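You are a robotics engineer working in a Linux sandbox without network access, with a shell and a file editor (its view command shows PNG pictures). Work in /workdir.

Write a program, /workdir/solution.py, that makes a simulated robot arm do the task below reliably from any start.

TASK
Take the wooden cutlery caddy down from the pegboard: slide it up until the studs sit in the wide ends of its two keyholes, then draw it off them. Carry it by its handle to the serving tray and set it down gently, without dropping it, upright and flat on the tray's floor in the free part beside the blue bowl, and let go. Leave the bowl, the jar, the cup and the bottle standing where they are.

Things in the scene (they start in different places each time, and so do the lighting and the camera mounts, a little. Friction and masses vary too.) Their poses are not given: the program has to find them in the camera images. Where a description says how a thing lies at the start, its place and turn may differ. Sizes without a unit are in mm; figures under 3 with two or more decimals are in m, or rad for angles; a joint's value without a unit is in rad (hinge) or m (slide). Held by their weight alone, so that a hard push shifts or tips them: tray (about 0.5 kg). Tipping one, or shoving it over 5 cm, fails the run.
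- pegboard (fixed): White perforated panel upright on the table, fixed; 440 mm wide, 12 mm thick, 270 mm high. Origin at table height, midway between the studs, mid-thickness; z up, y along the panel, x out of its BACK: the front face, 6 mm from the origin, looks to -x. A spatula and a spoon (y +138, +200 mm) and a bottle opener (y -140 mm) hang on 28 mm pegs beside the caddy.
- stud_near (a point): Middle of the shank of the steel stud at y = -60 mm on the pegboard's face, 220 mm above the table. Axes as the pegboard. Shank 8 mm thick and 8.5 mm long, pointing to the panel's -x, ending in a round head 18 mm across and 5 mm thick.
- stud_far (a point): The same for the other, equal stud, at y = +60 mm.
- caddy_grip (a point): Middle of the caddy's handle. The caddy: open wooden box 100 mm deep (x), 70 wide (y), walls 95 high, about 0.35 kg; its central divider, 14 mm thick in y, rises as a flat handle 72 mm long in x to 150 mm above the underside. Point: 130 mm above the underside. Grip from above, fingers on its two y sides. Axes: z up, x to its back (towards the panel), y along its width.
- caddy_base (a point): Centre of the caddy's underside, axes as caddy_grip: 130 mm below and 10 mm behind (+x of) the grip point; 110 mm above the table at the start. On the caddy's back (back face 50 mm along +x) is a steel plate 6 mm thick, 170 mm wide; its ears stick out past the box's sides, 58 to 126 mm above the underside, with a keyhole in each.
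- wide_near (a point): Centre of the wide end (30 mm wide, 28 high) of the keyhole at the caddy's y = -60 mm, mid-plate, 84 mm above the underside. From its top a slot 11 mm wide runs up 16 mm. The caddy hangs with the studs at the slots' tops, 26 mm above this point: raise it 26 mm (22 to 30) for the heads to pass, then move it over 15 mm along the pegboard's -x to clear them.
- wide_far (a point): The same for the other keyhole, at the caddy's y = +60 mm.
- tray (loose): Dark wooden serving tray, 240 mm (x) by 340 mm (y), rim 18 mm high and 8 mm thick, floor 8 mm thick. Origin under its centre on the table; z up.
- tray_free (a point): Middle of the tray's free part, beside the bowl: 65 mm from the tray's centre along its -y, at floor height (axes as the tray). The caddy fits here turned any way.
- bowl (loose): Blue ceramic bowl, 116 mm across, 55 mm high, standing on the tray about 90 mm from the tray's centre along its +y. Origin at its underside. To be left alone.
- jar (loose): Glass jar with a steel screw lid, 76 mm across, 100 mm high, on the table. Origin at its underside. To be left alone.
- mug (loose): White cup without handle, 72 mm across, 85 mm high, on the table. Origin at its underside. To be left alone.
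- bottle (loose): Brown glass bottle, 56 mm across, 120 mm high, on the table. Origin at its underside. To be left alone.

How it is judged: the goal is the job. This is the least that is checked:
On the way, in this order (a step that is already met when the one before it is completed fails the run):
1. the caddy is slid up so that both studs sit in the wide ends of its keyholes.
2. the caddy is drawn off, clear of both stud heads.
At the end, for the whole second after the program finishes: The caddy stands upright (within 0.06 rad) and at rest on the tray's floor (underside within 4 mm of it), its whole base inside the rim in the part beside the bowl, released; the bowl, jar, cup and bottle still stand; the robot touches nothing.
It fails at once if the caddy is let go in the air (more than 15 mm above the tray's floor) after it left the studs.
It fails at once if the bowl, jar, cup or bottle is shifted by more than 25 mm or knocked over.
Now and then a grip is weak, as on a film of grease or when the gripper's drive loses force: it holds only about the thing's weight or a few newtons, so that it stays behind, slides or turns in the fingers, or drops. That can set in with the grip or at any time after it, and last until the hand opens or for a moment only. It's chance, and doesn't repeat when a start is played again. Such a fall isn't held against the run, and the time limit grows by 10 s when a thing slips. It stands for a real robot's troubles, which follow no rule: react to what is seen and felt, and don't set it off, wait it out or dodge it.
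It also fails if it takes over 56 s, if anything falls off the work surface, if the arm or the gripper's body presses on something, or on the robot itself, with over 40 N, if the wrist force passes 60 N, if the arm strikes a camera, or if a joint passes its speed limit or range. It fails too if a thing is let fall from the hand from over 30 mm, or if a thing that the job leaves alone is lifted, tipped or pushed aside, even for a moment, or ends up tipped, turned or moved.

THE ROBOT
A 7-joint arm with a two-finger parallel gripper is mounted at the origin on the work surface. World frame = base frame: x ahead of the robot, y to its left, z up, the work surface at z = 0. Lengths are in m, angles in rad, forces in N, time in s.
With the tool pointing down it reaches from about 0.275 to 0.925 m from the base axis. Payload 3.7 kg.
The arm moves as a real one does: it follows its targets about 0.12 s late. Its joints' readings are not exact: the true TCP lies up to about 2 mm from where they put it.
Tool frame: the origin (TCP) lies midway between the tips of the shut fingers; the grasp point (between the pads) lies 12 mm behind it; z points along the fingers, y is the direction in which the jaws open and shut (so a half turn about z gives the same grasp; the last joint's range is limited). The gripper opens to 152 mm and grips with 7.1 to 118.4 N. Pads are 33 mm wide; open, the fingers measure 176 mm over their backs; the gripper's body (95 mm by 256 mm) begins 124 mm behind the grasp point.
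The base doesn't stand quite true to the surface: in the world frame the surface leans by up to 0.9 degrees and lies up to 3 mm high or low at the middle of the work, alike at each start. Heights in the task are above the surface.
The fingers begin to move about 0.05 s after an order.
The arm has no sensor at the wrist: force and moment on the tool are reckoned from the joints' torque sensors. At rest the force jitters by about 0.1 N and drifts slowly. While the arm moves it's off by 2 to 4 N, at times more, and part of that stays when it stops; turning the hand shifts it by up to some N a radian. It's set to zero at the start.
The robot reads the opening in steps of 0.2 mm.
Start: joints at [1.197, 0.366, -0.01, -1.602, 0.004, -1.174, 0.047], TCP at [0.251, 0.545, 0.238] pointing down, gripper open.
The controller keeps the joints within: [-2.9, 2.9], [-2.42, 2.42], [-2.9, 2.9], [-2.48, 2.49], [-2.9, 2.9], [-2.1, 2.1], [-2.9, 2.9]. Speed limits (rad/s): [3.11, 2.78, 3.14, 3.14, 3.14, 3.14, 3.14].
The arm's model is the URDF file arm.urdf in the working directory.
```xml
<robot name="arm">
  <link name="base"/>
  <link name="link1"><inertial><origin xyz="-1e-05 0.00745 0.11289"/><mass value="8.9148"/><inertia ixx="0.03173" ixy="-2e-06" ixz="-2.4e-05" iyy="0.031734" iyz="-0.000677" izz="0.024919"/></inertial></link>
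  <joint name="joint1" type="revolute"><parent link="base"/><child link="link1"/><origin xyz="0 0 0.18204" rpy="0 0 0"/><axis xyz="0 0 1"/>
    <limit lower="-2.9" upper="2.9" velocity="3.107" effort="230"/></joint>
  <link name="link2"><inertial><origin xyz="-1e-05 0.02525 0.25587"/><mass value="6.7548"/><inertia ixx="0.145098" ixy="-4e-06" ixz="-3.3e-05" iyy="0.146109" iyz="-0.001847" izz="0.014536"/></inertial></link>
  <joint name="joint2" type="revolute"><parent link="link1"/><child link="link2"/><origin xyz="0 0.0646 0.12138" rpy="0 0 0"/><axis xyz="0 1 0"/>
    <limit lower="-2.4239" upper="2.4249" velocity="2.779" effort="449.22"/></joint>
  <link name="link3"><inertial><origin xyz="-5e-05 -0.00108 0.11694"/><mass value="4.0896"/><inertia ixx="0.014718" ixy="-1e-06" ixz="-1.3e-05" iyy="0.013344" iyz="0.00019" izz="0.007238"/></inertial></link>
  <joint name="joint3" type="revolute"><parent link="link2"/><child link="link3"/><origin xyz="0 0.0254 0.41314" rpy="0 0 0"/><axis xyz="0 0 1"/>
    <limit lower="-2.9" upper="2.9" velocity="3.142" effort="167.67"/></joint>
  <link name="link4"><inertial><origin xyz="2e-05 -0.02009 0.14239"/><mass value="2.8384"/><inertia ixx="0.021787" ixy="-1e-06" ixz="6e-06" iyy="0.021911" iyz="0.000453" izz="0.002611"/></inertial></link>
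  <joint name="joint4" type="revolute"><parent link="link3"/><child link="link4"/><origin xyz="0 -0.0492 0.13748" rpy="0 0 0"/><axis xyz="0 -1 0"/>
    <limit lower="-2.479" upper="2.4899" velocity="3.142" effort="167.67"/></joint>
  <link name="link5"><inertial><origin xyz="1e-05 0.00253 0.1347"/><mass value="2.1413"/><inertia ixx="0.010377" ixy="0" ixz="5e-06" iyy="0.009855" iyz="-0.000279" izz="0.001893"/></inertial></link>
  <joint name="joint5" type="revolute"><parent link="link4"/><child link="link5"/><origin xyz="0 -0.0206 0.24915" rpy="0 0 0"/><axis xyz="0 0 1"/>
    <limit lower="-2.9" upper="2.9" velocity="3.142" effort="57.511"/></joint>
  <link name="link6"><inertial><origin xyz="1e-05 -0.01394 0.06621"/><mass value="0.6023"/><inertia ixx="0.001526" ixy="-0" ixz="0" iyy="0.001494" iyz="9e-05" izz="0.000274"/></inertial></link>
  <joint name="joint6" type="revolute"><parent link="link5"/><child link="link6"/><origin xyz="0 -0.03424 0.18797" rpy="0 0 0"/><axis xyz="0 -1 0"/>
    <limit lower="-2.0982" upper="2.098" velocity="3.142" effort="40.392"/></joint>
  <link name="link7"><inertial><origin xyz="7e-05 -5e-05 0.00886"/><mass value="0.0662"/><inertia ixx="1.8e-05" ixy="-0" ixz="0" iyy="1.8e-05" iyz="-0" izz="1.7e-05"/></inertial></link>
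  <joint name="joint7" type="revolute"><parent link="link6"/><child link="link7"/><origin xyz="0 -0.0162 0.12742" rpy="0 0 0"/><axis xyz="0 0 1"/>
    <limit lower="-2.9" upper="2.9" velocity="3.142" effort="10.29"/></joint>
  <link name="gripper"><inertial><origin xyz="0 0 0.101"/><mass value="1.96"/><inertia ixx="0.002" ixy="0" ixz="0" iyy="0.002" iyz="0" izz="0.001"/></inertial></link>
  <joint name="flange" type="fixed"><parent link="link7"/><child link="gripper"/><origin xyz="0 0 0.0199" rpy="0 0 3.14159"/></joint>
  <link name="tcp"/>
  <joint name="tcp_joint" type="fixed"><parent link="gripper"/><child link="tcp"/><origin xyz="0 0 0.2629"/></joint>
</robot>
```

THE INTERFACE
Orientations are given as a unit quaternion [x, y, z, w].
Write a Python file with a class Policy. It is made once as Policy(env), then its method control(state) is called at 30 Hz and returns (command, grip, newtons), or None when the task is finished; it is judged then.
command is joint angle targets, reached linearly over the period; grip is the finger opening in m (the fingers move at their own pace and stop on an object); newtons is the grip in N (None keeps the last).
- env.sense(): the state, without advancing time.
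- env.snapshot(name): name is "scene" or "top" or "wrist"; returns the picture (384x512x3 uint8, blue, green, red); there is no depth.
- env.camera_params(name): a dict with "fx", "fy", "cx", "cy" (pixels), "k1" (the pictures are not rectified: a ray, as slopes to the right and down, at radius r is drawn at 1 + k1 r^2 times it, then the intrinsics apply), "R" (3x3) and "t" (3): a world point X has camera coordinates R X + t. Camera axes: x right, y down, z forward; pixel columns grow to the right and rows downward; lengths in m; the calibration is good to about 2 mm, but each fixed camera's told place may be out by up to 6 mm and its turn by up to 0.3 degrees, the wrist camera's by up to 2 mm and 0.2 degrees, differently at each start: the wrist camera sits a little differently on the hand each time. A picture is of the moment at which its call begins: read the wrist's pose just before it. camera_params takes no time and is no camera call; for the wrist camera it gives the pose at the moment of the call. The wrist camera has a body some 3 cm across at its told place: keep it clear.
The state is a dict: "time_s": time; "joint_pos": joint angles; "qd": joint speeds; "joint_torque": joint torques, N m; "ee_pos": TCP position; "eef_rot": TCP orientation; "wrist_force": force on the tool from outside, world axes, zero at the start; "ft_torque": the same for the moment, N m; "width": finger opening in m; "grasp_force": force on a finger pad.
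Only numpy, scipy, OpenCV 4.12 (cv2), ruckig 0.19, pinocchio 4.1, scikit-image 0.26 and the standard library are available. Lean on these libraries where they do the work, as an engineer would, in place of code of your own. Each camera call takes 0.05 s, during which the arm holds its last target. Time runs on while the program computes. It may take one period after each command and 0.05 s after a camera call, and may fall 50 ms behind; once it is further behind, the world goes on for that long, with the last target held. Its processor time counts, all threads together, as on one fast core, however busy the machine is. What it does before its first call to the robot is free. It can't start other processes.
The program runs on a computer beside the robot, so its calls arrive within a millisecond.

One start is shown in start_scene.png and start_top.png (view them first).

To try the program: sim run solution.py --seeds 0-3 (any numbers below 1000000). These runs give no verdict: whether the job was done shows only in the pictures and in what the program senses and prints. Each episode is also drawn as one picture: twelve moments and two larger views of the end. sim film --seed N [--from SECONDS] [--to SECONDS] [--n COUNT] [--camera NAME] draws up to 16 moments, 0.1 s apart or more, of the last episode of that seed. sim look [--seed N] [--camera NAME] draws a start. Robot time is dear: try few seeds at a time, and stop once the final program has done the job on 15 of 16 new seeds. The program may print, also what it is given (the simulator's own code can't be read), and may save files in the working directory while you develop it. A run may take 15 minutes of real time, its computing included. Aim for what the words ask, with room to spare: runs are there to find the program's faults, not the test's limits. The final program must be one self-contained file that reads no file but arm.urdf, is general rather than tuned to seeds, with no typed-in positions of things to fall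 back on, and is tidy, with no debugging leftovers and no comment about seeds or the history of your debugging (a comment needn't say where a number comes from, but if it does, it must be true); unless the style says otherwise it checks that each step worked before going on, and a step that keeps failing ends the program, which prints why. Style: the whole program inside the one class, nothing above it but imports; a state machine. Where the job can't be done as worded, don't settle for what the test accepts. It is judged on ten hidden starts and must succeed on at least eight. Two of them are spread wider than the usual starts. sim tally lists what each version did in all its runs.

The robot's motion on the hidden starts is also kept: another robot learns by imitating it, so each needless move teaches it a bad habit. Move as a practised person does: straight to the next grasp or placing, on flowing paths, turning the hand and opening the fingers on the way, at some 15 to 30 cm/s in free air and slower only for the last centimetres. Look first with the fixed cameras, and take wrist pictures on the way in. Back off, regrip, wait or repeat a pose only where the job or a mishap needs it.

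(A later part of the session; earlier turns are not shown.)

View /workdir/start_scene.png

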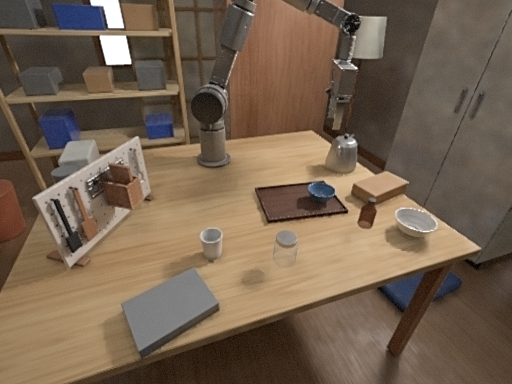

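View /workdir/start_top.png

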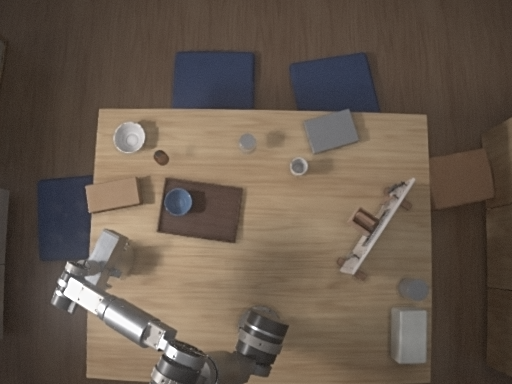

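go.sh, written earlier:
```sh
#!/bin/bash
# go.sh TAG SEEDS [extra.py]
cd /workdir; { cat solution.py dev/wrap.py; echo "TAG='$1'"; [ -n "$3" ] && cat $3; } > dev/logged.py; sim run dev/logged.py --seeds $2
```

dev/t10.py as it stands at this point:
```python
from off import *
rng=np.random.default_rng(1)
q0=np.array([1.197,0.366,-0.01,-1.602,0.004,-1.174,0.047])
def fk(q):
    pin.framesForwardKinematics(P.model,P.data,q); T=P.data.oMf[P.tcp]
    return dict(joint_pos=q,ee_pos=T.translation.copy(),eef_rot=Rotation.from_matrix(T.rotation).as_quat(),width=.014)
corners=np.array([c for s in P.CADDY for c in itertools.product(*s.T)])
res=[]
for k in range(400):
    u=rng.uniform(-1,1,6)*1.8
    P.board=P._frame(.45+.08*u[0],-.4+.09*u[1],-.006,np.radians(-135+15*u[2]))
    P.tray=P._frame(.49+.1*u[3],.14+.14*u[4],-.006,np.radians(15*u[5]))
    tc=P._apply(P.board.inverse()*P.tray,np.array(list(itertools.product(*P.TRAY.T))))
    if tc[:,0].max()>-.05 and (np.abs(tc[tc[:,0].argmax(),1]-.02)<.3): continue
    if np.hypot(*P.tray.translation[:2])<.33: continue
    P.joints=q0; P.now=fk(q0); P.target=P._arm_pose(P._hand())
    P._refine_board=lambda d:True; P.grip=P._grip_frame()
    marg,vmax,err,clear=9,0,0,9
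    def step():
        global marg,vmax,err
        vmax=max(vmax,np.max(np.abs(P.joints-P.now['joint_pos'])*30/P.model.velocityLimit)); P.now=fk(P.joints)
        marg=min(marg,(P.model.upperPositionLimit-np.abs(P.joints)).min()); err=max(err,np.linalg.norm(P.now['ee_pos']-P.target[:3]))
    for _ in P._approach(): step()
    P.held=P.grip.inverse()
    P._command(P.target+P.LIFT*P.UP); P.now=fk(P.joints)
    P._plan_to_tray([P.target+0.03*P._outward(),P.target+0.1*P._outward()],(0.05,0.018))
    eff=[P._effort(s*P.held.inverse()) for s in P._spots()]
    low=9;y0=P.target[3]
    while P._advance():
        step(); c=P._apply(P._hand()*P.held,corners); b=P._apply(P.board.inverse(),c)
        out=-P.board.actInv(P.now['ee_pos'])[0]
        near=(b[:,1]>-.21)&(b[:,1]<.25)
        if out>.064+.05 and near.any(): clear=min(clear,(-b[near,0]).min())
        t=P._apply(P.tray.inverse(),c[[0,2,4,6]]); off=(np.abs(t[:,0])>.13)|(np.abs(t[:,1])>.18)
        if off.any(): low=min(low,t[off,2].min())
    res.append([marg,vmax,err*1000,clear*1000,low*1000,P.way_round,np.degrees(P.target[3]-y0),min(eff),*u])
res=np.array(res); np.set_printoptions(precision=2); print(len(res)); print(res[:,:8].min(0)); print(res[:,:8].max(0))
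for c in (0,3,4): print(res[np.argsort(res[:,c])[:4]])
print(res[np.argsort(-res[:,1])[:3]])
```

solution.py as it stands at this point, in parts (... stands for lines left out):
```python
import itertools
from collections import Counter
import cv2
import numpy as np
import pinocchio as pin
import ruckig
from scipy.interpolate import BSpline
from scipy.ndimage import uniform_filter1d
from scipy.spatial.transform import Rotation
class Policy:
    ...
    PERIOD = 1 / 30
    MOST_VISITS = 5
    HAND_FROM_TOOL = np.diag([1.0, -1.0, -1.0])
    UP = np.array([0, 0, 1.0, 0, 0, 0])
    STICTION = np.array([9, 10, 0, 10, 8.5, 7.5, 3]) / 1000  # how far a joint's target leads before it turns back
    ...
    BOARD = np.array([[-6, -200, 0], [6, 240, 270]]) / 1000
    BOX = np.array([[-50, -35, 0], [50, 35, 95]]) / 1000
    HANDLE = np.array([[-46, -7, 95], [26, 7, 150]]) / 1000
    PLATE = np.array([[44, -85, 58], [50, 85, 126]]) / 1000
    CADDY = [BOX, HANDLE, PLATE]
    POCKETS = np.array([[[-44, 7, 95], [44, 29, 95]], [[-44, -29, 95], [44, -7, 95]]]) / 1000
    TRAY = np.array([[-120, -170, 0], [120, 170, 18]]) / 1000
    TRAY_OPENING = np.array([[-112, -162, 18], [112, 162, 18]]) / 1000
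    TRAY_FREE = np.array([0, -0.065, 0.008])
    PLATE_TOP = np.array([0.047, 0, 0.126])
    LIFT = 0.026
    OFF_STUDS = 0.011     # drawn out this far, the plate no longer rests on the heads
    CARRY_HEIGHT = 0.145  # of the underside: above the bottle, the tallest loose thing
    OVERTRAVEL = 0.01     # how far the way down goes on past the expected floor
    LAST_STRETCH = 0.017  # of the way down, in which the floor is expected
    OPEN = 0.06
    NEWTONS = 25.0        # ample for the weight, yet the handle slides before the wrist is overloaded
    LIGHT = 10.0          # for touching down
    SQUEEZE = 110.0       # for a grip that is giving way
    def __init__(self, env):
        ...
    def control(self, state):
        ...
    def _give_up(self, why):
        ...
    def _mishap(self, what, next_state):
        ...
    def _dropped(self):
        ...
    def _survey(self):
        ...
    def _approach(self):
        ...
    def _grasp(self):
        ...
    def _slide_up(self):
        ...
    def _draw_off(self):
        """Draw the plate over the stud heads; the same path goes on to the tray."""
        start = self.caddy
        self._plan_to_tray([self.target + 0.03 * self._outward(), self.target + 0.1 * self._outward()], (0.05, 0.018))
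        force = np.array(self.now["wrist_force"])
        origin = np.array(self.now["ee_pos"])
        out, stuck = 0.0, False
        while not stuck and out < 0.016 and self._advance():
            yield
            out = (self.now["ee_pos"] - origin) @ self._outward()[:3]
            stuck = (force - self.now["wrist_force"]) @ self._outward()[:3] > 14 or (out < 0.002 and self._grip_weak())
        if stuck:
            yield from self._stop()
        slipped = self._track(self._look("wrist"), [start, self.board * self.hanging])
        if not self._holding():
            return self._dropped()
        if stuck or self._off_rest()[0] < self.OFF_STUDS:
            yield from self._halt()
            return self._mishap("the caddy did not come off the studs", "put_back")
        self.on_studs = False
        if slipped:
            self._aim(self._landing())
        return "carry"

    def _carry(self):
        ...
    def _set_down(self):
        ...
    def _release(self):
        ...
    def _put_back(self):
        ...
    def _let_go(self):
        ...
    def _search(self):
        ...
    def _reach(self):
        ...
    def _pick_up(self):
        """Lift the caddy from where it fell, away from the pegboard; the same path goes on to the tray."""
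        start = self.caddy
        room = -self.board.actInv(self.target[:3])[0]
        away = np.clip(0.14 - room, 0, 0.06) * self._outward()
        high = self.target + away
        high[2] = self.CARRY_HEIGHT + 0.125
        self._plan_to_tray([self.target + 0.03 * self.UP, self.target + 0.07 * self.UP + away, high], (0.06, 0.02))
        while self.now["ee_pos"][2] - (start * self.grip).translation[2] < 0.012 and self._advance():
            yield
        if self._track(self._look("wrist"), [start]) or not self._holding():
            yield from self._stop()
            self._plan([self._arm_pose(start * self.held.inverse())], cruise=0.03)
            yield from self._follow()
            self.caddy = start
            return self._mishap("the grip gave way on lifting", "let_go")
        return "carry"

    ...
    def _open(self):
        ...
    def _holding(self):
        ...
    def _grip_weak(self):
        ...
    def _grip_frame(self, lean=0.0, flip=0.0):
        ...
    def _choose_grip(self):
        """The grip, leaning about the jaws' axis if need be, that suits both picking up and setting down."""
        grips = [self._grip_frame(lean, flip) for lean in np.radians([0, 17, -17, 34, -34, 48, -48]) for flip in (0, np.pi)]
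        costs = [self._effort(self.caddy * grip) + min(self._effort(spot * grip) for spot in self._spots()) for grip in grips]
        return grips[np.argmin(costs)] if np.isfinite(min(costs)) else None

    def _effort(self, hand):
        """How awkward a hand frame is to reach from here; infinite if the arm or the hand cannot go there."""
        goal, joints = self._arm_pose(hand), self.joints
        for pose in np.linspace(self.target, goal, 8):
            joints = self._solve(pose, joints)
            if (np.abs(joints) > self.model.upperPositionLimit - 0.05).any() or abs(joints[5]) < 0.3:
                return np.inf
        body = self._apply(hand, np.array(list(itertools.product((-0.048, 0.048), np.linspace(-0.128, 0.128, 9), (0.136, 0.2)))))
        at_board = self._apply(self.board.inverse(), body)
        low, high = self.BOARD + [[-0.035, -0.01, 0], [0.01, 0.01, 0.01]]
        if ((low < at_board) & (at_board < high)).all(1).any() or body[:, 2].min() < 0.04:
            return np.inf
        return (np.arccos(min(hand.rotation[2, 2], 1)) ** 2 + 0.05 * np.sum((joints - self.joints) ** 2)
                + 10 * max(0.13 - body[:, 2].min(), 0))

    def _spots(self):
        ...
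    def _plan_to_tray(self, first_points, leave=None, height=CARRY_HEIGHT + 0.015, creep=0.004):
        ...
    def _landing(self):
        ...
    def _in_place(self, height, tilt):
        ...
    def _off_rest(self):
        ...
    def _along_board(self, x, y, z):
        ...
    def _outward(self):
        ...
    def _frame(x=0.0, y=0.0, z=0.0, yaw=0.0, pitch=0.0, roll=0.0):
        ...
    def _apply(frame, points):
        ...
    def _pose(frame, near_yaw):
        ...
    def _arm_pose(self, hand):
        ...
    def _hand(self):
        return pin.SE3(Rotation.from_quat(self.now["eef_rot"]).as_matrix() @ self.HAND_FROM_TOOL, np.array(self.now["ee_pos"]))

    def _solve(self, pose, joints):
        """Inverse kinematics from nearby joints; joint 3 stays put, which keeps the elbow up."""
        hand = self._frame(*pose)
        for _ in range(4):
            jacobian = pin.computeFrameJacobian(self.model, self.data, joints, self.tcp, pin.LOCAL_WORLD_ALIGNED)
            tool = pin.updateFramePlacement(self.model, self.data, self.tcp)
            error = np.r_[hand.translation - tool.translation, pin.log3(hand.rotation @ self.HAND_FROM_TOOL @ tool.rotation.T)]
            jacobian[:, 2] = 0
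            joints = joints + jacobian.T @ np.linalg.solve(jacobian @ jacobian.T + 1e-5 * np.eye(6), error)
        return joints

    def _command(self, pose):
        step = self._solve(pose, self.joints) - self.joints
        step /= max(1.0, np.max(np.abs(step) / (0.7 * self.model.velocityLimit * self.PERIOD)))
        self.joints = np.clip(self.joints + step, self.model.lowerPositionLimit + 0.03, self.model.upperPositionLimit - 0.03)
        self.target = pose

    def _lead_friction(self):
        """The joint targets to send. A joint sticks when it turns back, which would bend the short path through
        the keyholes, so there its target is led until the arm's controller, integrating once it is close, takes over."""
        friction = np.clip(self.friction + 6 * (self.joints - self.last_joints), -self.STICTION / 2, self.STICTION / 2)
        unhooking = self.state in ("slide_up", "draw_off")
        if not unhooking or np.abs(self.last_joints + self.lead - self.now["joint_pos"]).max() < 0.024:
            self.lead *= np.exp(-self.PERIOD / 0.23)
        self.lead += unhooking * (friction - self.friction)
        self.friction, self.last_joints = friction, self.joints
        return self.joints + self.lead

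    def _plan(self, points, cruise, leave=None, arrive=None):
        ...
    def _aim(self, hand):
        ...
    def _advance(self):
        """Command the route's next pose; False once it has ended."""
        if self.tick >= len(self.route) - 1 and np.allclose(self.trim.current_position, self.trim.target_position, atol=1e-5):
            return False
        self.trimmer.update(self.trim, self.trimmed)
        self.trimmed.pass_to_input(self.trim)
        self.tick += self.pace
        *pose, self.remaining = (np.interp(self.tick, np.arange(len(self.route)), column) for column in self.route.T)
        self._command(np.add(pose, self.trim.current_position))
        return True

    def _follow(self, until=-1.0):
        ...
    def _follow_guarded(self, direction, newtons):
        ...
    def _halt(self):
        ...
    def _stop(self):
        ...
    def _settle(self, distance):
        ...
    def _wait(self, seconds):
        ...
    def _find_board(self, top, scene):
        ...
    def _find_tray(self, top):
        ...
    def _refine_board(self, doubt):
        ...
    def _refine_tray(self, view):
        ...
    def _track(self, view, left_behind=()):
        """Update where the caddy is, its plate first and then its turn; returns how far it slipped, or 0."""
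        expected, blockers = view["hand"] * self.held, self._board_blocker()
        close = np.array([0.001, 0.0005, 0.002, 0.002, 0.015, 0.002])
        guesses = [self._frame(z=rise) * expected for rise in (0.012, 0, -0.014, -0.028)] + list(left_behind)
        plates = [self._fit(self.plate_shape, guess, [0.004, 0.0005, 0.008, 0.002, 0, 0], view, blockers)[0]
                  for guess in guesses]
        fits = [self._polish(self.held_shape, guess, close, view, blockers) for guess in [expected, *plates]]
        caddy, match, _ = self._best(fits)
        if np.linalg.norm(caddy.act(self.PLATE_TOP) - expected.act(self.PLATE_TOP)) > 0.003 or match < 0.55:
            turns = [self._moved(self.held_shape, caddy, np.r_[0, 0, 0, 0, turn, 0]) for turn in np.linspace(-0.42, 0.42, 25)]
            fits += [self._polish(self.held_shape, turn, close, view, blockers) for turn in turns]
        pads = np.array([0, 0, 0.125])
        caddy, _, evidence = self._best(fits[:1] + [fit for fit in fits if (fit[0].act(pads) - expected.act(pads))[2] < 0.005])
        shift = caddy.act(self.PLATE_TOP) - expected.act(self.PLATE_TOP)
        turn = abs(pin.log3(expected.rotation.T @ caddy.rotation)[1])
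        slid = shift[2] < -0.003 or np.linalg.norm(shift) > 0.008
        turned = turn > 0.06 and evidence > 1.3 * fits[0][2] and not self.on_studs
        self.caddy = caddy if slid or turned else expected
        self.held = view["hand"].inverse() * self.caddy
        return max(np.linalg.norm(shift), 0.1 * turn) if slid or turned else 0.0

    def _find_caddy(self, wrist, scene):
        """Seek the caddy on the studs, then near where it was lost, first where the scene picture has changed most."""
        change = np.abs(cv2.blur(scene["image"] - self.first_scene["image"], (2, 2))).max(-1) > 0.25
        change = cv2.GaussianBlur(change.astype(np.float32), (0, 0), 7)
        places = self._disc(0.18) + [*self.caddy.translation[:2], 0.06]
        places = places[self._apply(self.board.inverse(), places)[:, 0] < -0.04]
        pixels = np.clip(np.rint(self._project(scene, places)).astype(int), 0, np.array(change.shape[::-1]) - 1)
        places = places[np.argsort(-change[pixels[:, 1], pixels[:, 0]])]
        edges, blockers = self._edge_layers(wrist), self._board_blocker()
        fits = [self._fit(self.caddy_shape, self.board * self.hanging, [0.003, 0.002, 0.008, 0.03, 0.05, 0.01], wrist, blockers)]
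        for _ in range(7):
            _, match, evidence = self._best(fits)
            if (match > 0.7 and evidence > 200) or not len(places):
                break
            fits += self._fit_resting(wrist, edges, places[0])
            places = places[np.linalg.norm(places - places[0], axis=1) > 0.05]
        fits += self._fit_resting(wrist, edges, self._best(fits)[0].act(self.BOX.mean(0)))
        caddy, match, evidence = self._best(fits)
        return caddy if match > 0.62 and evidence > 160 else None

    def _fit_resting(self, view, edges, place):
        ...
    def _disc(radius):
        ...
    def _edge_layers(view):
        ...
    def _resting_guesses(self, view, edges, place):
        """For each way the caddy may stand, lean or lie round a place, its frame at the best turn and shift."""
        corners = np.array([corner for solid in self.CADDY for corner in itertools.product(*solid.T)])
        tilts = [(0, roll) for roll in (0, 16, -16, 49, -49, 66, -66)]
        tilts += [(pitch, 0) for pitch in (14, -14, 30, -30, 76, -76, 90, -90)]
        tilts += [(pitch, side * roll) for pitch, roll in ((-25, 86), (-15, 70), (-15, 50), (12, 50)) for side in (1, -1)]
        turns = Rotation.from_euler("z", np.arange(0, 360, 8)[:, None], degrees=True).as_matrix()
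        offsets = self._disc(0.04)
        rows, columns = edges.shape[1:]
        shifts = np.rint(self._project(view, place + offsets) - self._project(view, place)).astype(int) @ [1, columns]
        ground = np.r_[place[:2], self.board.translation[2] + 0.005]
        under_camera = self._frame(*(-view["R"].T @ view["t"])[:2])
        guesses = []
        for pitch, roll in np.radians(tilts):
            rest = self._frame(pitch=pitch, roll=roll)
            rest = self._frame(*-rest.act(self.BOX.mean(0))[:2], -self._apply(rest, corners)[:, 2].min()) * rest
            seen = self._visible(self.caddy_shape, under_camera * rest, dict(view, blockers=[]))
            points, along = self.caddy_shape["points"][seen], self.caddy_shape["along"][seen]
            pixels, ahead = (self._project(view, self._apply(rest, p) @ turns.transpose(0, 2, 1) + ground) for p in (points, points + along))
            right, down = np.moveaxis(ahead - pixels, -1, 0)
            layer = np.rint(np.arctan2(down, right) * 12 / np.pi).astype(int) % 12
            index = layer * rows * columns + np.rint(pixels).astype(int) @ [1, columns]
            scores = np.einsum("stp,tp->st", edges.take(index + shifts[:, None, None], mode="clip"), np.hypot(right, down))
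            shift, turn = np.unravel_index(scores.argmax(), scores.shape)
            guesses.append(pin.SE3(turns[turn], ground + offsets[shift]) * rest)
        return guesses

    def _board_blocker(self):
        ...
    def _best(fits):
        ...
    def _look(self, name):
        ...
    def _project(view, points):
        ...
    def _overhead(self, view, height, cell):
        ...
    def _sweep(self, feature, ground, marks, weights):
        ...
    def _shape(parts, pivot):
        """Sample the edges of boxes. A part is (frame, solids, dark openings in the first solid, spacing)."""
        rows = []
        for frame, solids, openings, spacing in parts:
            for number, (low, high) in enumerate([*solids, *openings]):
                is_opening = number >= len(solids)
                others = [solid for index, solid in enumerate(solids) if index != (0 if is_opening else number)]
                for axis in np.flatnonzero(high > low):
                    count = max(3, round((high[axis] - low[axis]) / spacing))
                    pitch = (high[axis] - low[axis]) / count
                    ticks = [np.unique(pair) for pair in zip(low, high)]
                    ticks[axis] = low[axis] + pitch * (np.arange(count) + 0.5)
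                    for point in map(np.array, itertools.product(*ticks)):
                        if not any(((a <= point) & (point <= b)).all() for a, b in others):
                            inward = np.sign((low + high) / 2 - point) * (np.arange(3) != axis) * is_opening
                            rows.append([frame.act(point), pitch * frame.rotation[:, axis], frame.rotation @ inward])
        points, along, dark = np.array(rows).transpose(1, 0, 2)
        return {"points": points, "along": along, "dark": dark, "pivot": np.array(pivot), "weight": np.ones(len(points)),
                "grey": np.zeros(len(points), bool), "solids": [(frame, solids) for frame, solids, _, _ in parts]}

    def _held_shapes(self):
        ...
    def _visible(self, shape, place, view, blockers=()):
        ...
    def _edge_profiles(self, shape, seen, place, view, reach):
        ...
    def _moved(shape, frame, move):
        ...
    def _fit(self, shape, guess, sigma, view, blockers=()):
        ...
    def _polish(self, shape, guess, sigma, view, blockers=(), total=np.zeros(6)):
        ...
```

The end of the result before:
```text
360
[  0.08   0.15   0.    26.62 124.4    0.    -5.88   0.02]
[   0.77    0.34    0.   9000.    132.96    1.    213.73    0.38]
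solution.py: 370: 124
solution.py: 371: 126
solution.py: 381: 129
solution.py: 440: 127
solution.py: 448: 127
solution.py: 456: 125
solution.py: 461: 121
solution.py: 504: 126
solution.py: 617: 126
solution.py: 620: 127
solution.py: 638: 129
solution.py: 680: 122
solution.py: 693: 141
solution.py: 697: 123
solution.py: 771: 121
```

```bash
cd /workdir && python3 - <<'E'
s=open('dev/t10.py').read()
s=s.replace("""        near=(b[:,1]>-.21)&(b[:,1]<.25)
        if out>.064+.05 and near.any(): clear=min(clear,(-b[near,0]).min())
""","""        b=P._apply(P.board.inverse()*P._hand()*P.held,P.caddy_shape['points'])
        near=(b[:,1]>-.21)&(b[:,1]<-.11)|(b[:,1]>.11)&(b[:,1]<.25)
        if near.any(): clear=min(clear,(-b[near,0]).min())
""").replace("*1.8","*float(sys.argv[1])").replace("P.target+0.03*P._outward(),P.target+0.1*P._outward()","*[P.target+float(a)*P._outward() for a in sys.argv[2:]]")
s=s[:s.index('for c in (0,3,4)')]+"print(np.sort(res[:,3])[[0,3,10,20,40]]); print(res[np.argsort(res[:,3])[:2]])\n"
open('dev/t10.py','w').write(s)
E
for a in "1 .03 .08" "1.5 .03 .08" "1.5 .03 .1" "1.5 .04 .13" "1.8 .04 .13" "1.8 .05 .15"; do echo == $a; OMP_NUM_THREADS=1 python3 dev/t10.py $a | tail -3; done
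```

```text
== 1 .03 .08
[58.32 61.45 62.58 66.03 69.11]
[[  0.25   0.21   0.    58.32 132.96   0.    41.19   0.05   0.51   0.84  -0.17  -0.93  -0.64  -0.42]
 [  0.28   0.21   0.    58.34 132.96   0.    44.26   0.07   0.85   0.24  -0.77  -0.77  -0.07  -0.82]]
== 1.5 .03 .08
[-6.05 26.27 38.49 57.12 63.67]
[[  0.16   0.23   0.    -6.05 132.96   0.    39.28    inf   0.77   1.27  -0.26  -1.4   -0.96  -0.64]
 [  0.2    0.22   0.    17.87 132.96   0.    59.75   0.08   0.88   0.53  -0.24  -1.42  -1.     0.75]]
== 1.5 .03 .1
[-0.01 37.68 49.46 66.25 71.66]
[[  0.16   0.23   0.    -0.01 132.96   0.    39.28    inf   0.77   1.27  -0.26  -1.4   -0.96  -0.64]
 [  0.2    0.22   0.    27.01 132.96   0.    59.75   0.08   0.88   0.53  -0.24  -1.42  -1.     0.75]]
== 1.5 .04 .13
[ 9.16 54.24 65.43 83.18 88.85]
[[  0.16   0.23   0.     9.16 132.96   0.    39.28    inf   0.77   1.27  -0.26  -1.4   -0.96  -0.64]
 [  0.2    0.22   0.    41.36 132.96   0.    59.75   0.08   0.88   0.53  -0.24  -1.42  -1.     0.75]]
== 1.8 .04 .13
[20.55 25.57 51.65 80.72 88.35]
[[  0.15   0.22   0.    20.55 132.96   0.    44.46   0.08   1.13   0.66  -1.09  -1.31  -0.59  -1.13]
 [  0.14   0.22   0.    24.31 132.96   0.    43.67   0.11   1.54   0.44  -1.38  -1.39  -0.12  -1.47]]
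== 1.8 .05 .15
[ 28.43  33.81  63.81  93.26 100.25]
[[  0.15   0.22   0.    28.43 132.96   0.    44.46   0.08   1.13   0.66  -1.09  -1.31  -0.59  -1.13]
 [  0.18   0.22   0.    32.36 132.96   0.    53.77   0.07   0.21   0.33  -1.21  -1.31  -1.02  -0.63]]
```

```bash
cd /workdir && python3 - <<'E'
s=open('solution.py').read()
def rep(a,b):
    global s
    assert s.count(a)==1,(a,s.count(a)); s=s.replace(a,b)
rep("        self._plan_to_tray([self.target + 0.03 * self._outward(), self.target + 0.1 * self._outward()], (0.05, 0.018))",
    "        self._plan_to_tray([self.target + out * self._outward() for out in (0.04, 0.13)], leave=(0.05, 0.018))")
rep("self.target + 0.07 * self.UP + away, high], (0.06, 0.02))","self.target + 0.07 * self.UP + away, high],\n                           leave=(0.06, 0.02))")
rep('''        grips = [self._grip_frame(lean, flip) for lean in np.radians([0, 17, -17, 34, -34, 48, -48]) for flip in (0, np.pi)]
        costs = [self._effort(self.caddy * grip) + min(self._effort(spot * grip) for spot in self._spots()) for grip in grips]
''','''        leans = np.radians([0, 17, -17, 34, -34, 48, -48])
        grips = [self._grip_frame(lean, flip) for lean in leans for flip in (0, np.pi)]
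        costs = [self._effort(self.caddy * grip) + min(self._effort(spot * grip) for spot in self._spots())
                 for grip in grips]
''')
rep('''        body = self._apply(hand, np.array(list(itertools.product((-0.048, 0.048), np.linspace(-0.128, 0.128, 9), (0.136, 0.2)))))
''','''        outline = itertools.product((-0.048, 0.048), np.linspace(-0.128, 0.128, 9), (0.136, 0.2))
        body = self._apply(hand, np.array(list(outline)))
''')
rep('''        return pin.SE3(Rotation.from_quat(self.now["eef_rot"]).as_matrix() @ self.HAND_FROM_TOOL, np.array(self.now["ee_pos"]))
''','''        tool = Rotation.from_quat(self.now["eef_rot"]).as_matrix()
        return pin.SE3(tool @ self.HAND_FROM_TOOL, np.array(self.now["ee_pos"]))
''')
rep('''            error = np.r_[hand.translation - tool.translation, pin.log3(hand.rotation @ self.HAND_FROM_TOOL @ tool.rotation.T)]
''','''            error = np.r_[hand.translation - tool.translation,
                          pin.log3(hand.rotation @ self.HAND_FROM_TOOL @ tool.rotation.T)]
''')
rep('''        self.joints = np.clip(self.joints + step, self.model.lowerPositionLimit + 0.03, self.model.upperPositionLimit - 0.03)
''','''        low, high = self.model.lowerPositionLimit, self.model.upperPositionLimit
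        self.joints = np.clip(self.joints + step, low + 0.03, high - 0.03)
''')
rep('''        """The joint targets to send. A joint sticks when it turns back, which would bend the short path through
        the keyholes, so there its target is led until the arm's controller, integrating once it is close, takes over."""
''','''        """The joint targets to send. A joint sticks when it turns back, which would bend the short path through
        the keyholes, so there its target is led, the lead fading as the arm's own controller makes up for it."""
''')
rep('''        if self.tick >= len(self.route) - 1 and np.allclose(self.trim.current_position, self.trim.target_position, atol=1e-5):
''','''        aimed = np.allclose(self.trim.current_position, self.trim.target_position, atol=1e-5)
        if aimed and self.tick >= len(self.route) - 1:
''')
rep('''            turns = [self._moved(self.held_shape, caddy, np.r_[0, 0, 0, 0, turn, 0]) for turn in np.linspace(-0.42, 0.42, 25)]
''','''            turns = [self._moved(self.held_shape, caddy, np.r_[0, 0, 0, 0, pitch, 0])
                     for pitch in np.linspace(-0.42, 0.42, 25)]
''')
rep('''        caddy, _, evidence = self._best(fits[:1] + [fit for fit in fits if (fit[0].act(pads) - expected.act(pads))[2] < 0.005])
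''','''        not_risen = [fit for fit in fits if (fit[0].act(pads) - expected.act(pads))[2] < 0.005]
        caddy, _, evidence = self._best(fits[:1] + not_risen)
''')
rep('''        fits = [self._fit(self.caddy_shape, self.board * self.hanging, [0.003, 0.002, 0.008, 0.03, 0.05, 0.01], wrist, blockers)]
''','''        sigma = [0.003, 0.002, 0.008, 0.03, 0.05, 0.01]
        fits = [self._fit(self.caddy_shape, self.board * self.hanging, sigma, wrist, blockers)]
''')
rep('''        tilts += [(pitch, side * roll) for pitch, roll in ((-25, 86), (-15, 70), (-15, 50), (12, 50)) for side in (1, -1)]
''','''        tilts += [(pitch, side * roll) for pitch, roll in ((-25, 86), (-15, 70), (-15, 50), (12, 50))
                  for side in (1, -1)]
''')
rep('''            pixels, ahead = (self._project(view, self._apply(rest, p) @ turns.transpose(0, 2, 1) + ground) for p in (points, points + along))
''','''            pixels, ahead = (self._project(view, self._apply(rest, ends) @ turns.transpose(0, 2, 1) + ground)
                             for ends in (points, points + along))
''')
rep('''            scores = np.einsum("stp,tp->st", edges.take(index + shifts[:, None, None], mode="clip"), np.hypot(right, down))
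''','''            strengths = edges.take(index + shifts[:, None, None], mode="clip")
            scores = np.einsum("stp,tp->st", strengths, np.hypot(right, down))
''')
rep('''        return {"points": points, "along": along, "dark": dark, "pivot": np.array(pivot), "weight": np.ones(len(points)),
                "grey": np.zeros(len(points), bool), "solids": [(frame, solids) for frame, solids, _, _ in parts]}
''','''        return {"points": points, "along": along, "dark": dark, "pivot": np.array(pivot),
                "weight": np.ones(len(points)), "grey": np.zeros(len(points), bool),
                "solids": [(frame, solids) for frame, solids, _, _ in parts]}
''')
open('solution.py','w').write(s)
E
awk 'length>120{print FILENAME": "FNR": "length}' solution.py
cat > dev/sq.py <<'E'
_P = Policy
class Policy(_P):
    t0=None
    def fake(self, s):
        if self.state=='carry' and self.t0 is None:
            import random; self.t0=s['time_s']+random.SystemRandom().uniform(.8,2.4); print('dip at',self.t0)
        if self.t0 and self.t0<s['time_s']<self.t0+.06: return dict(s,grasp_force=10.)
        return s
E
dev/go.sh g 31-32 dev/sq.py | grep -v "rack_shape\|tray_shape\|drawn\|printed\|held_shape"
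```

```text
seed 31: ran (13.43 s, 0.28 s of it while the program computed)
  peaks (forces smoothed over 0.04 s; joint_speed as a share of its limit): {'wrist_N': 8.73, 'joint_speed': 0.17}
    0.00 -> approach w=152.4 F=[0. 0. 0.]
    5.38 -> grasp w=59.9 F=[-2.7 -1.7  0.9]
    5.85 -> slide_up w=13.9 F=[-2.5 -2.9  1.4]
       6.80 track slip=0.0 inhand [0.6 0.1 0. ] off=[-0.5 -1.6 24.6] tray=
    6.80 -> draw_off w=13.9 F=[-2.1 -1.3 -5.9]
       7.42 track slip=0.0 inhand [0.6 0.1 0. ] off=[17.7 -0.7 27.4] tray=
    7.42 -> carry w=13.9 F=[-4.7 -4.5 -3.3]
    dip at 9.516424187976678
       9.57 carry GRIP 110.0 of 110.0 w=13.6
       9.73 track slip=0.0 inhand [0.6 0.1 0. ] off= tray=
    10.25 -> set_down w=13.6 F=[-2.3 -3.1 -3.1]
       10.28 set_down GRIP 10.0 of 10.0 w=13.9
       11.02 track slip=0.0 inhand [0.6 0.1 0. ] off= tray=[ 0.1  0.1 -0.4]
    11.02 -> release w=13.9 F=[-4.1 -0.8  9.5]
       11.93 ['caddy_shape'] [604.9 105.    3.6 -76.5   0.5   0.3] inhand [ -0.2  -2.3 -57.6   0.    0.5  -0. ] m=0.66 e=384
    11.93 -> done w=59.9 F=[-0.7 -3.2  0.5]
    force change {'approach': 6, 'grasp': 2, 'slide_up': 11, 'draw_off': 5, 'carry': 5, 'set_down': 5, 'release': 8}
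    /workdir/data/g_590_165.pkl
seed 32: ran (13.51 s, 0.31 s of it while the program computed)
  peaks (forces smoothed over 0.04 s; joint_speed as a share of its limit): {'wrist_N': 5.68, 'joint_speed': 0.19}
    0.00 -> approach w=152.4 F=[0. 0. 0.]
    5.34 -> grasp w=59.9 F=[-0.1  2.8  0.4]
    5.81 -> slide_up w=13.9 F=[0.2 1.6 3.9]
       6.56 track slip=0.0 inhand [-2.3  0.8 -0. ] off=[ 2.   0.3 27. ] tray=
    6.56 -> draw_off w=13.9 F=[ 0.4  3.6 -3.8]
       7.14 track slip=0.0 inhand [-2.3  0.8 -0. ] off=[18.8 -0.3 27.8] tray=
    7.14 -> carry w=13.9 F=[-1.1  0.  -4.7]
    dip at 9.353100333274561
       9.03 track slip=0.0 inhand [-2.3  0.8 -0. ] off= tray=
       9.41 carry GRIP 110.0 of 110.0 w=13.6
       9.64 track slip=0.0 inhand [-2.3  0.8 -0. ] off= tray=
    Mishap: the grip gave a little; coming down with more care.
    10.79 -> set_down w=13.6 F=[ 0.1  2.4 -2.8]
       10.82 set_down GRIP 10.0 of 10.0 w=13.9
       11.09 track slip=5.7 inhand [-2.6 -4.5  0.4] off= tray=[0.4 1.1 0.6]
    11.09 -> release w=13.9 F=[-0.4  2.1  1.2]
       12.01 ['caddy_shape'] [506.   27.    2.  -89.4   0.7   0.4] inhand [ -3.4   1.8 -62.   -0.2   0.6   0.4] m=0.80 e=503
    12.01 -> done w=59.9 F=[-1.5  3.2 -0.8]
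    force change {'approach': 6, 'grasp': 7, 'slide_up': 10, 'draw_off': 3, 'carry': 5, 'set_down': 4, 'release': 5}
    /workdir/data/g_504_89.pkl
2 run
```

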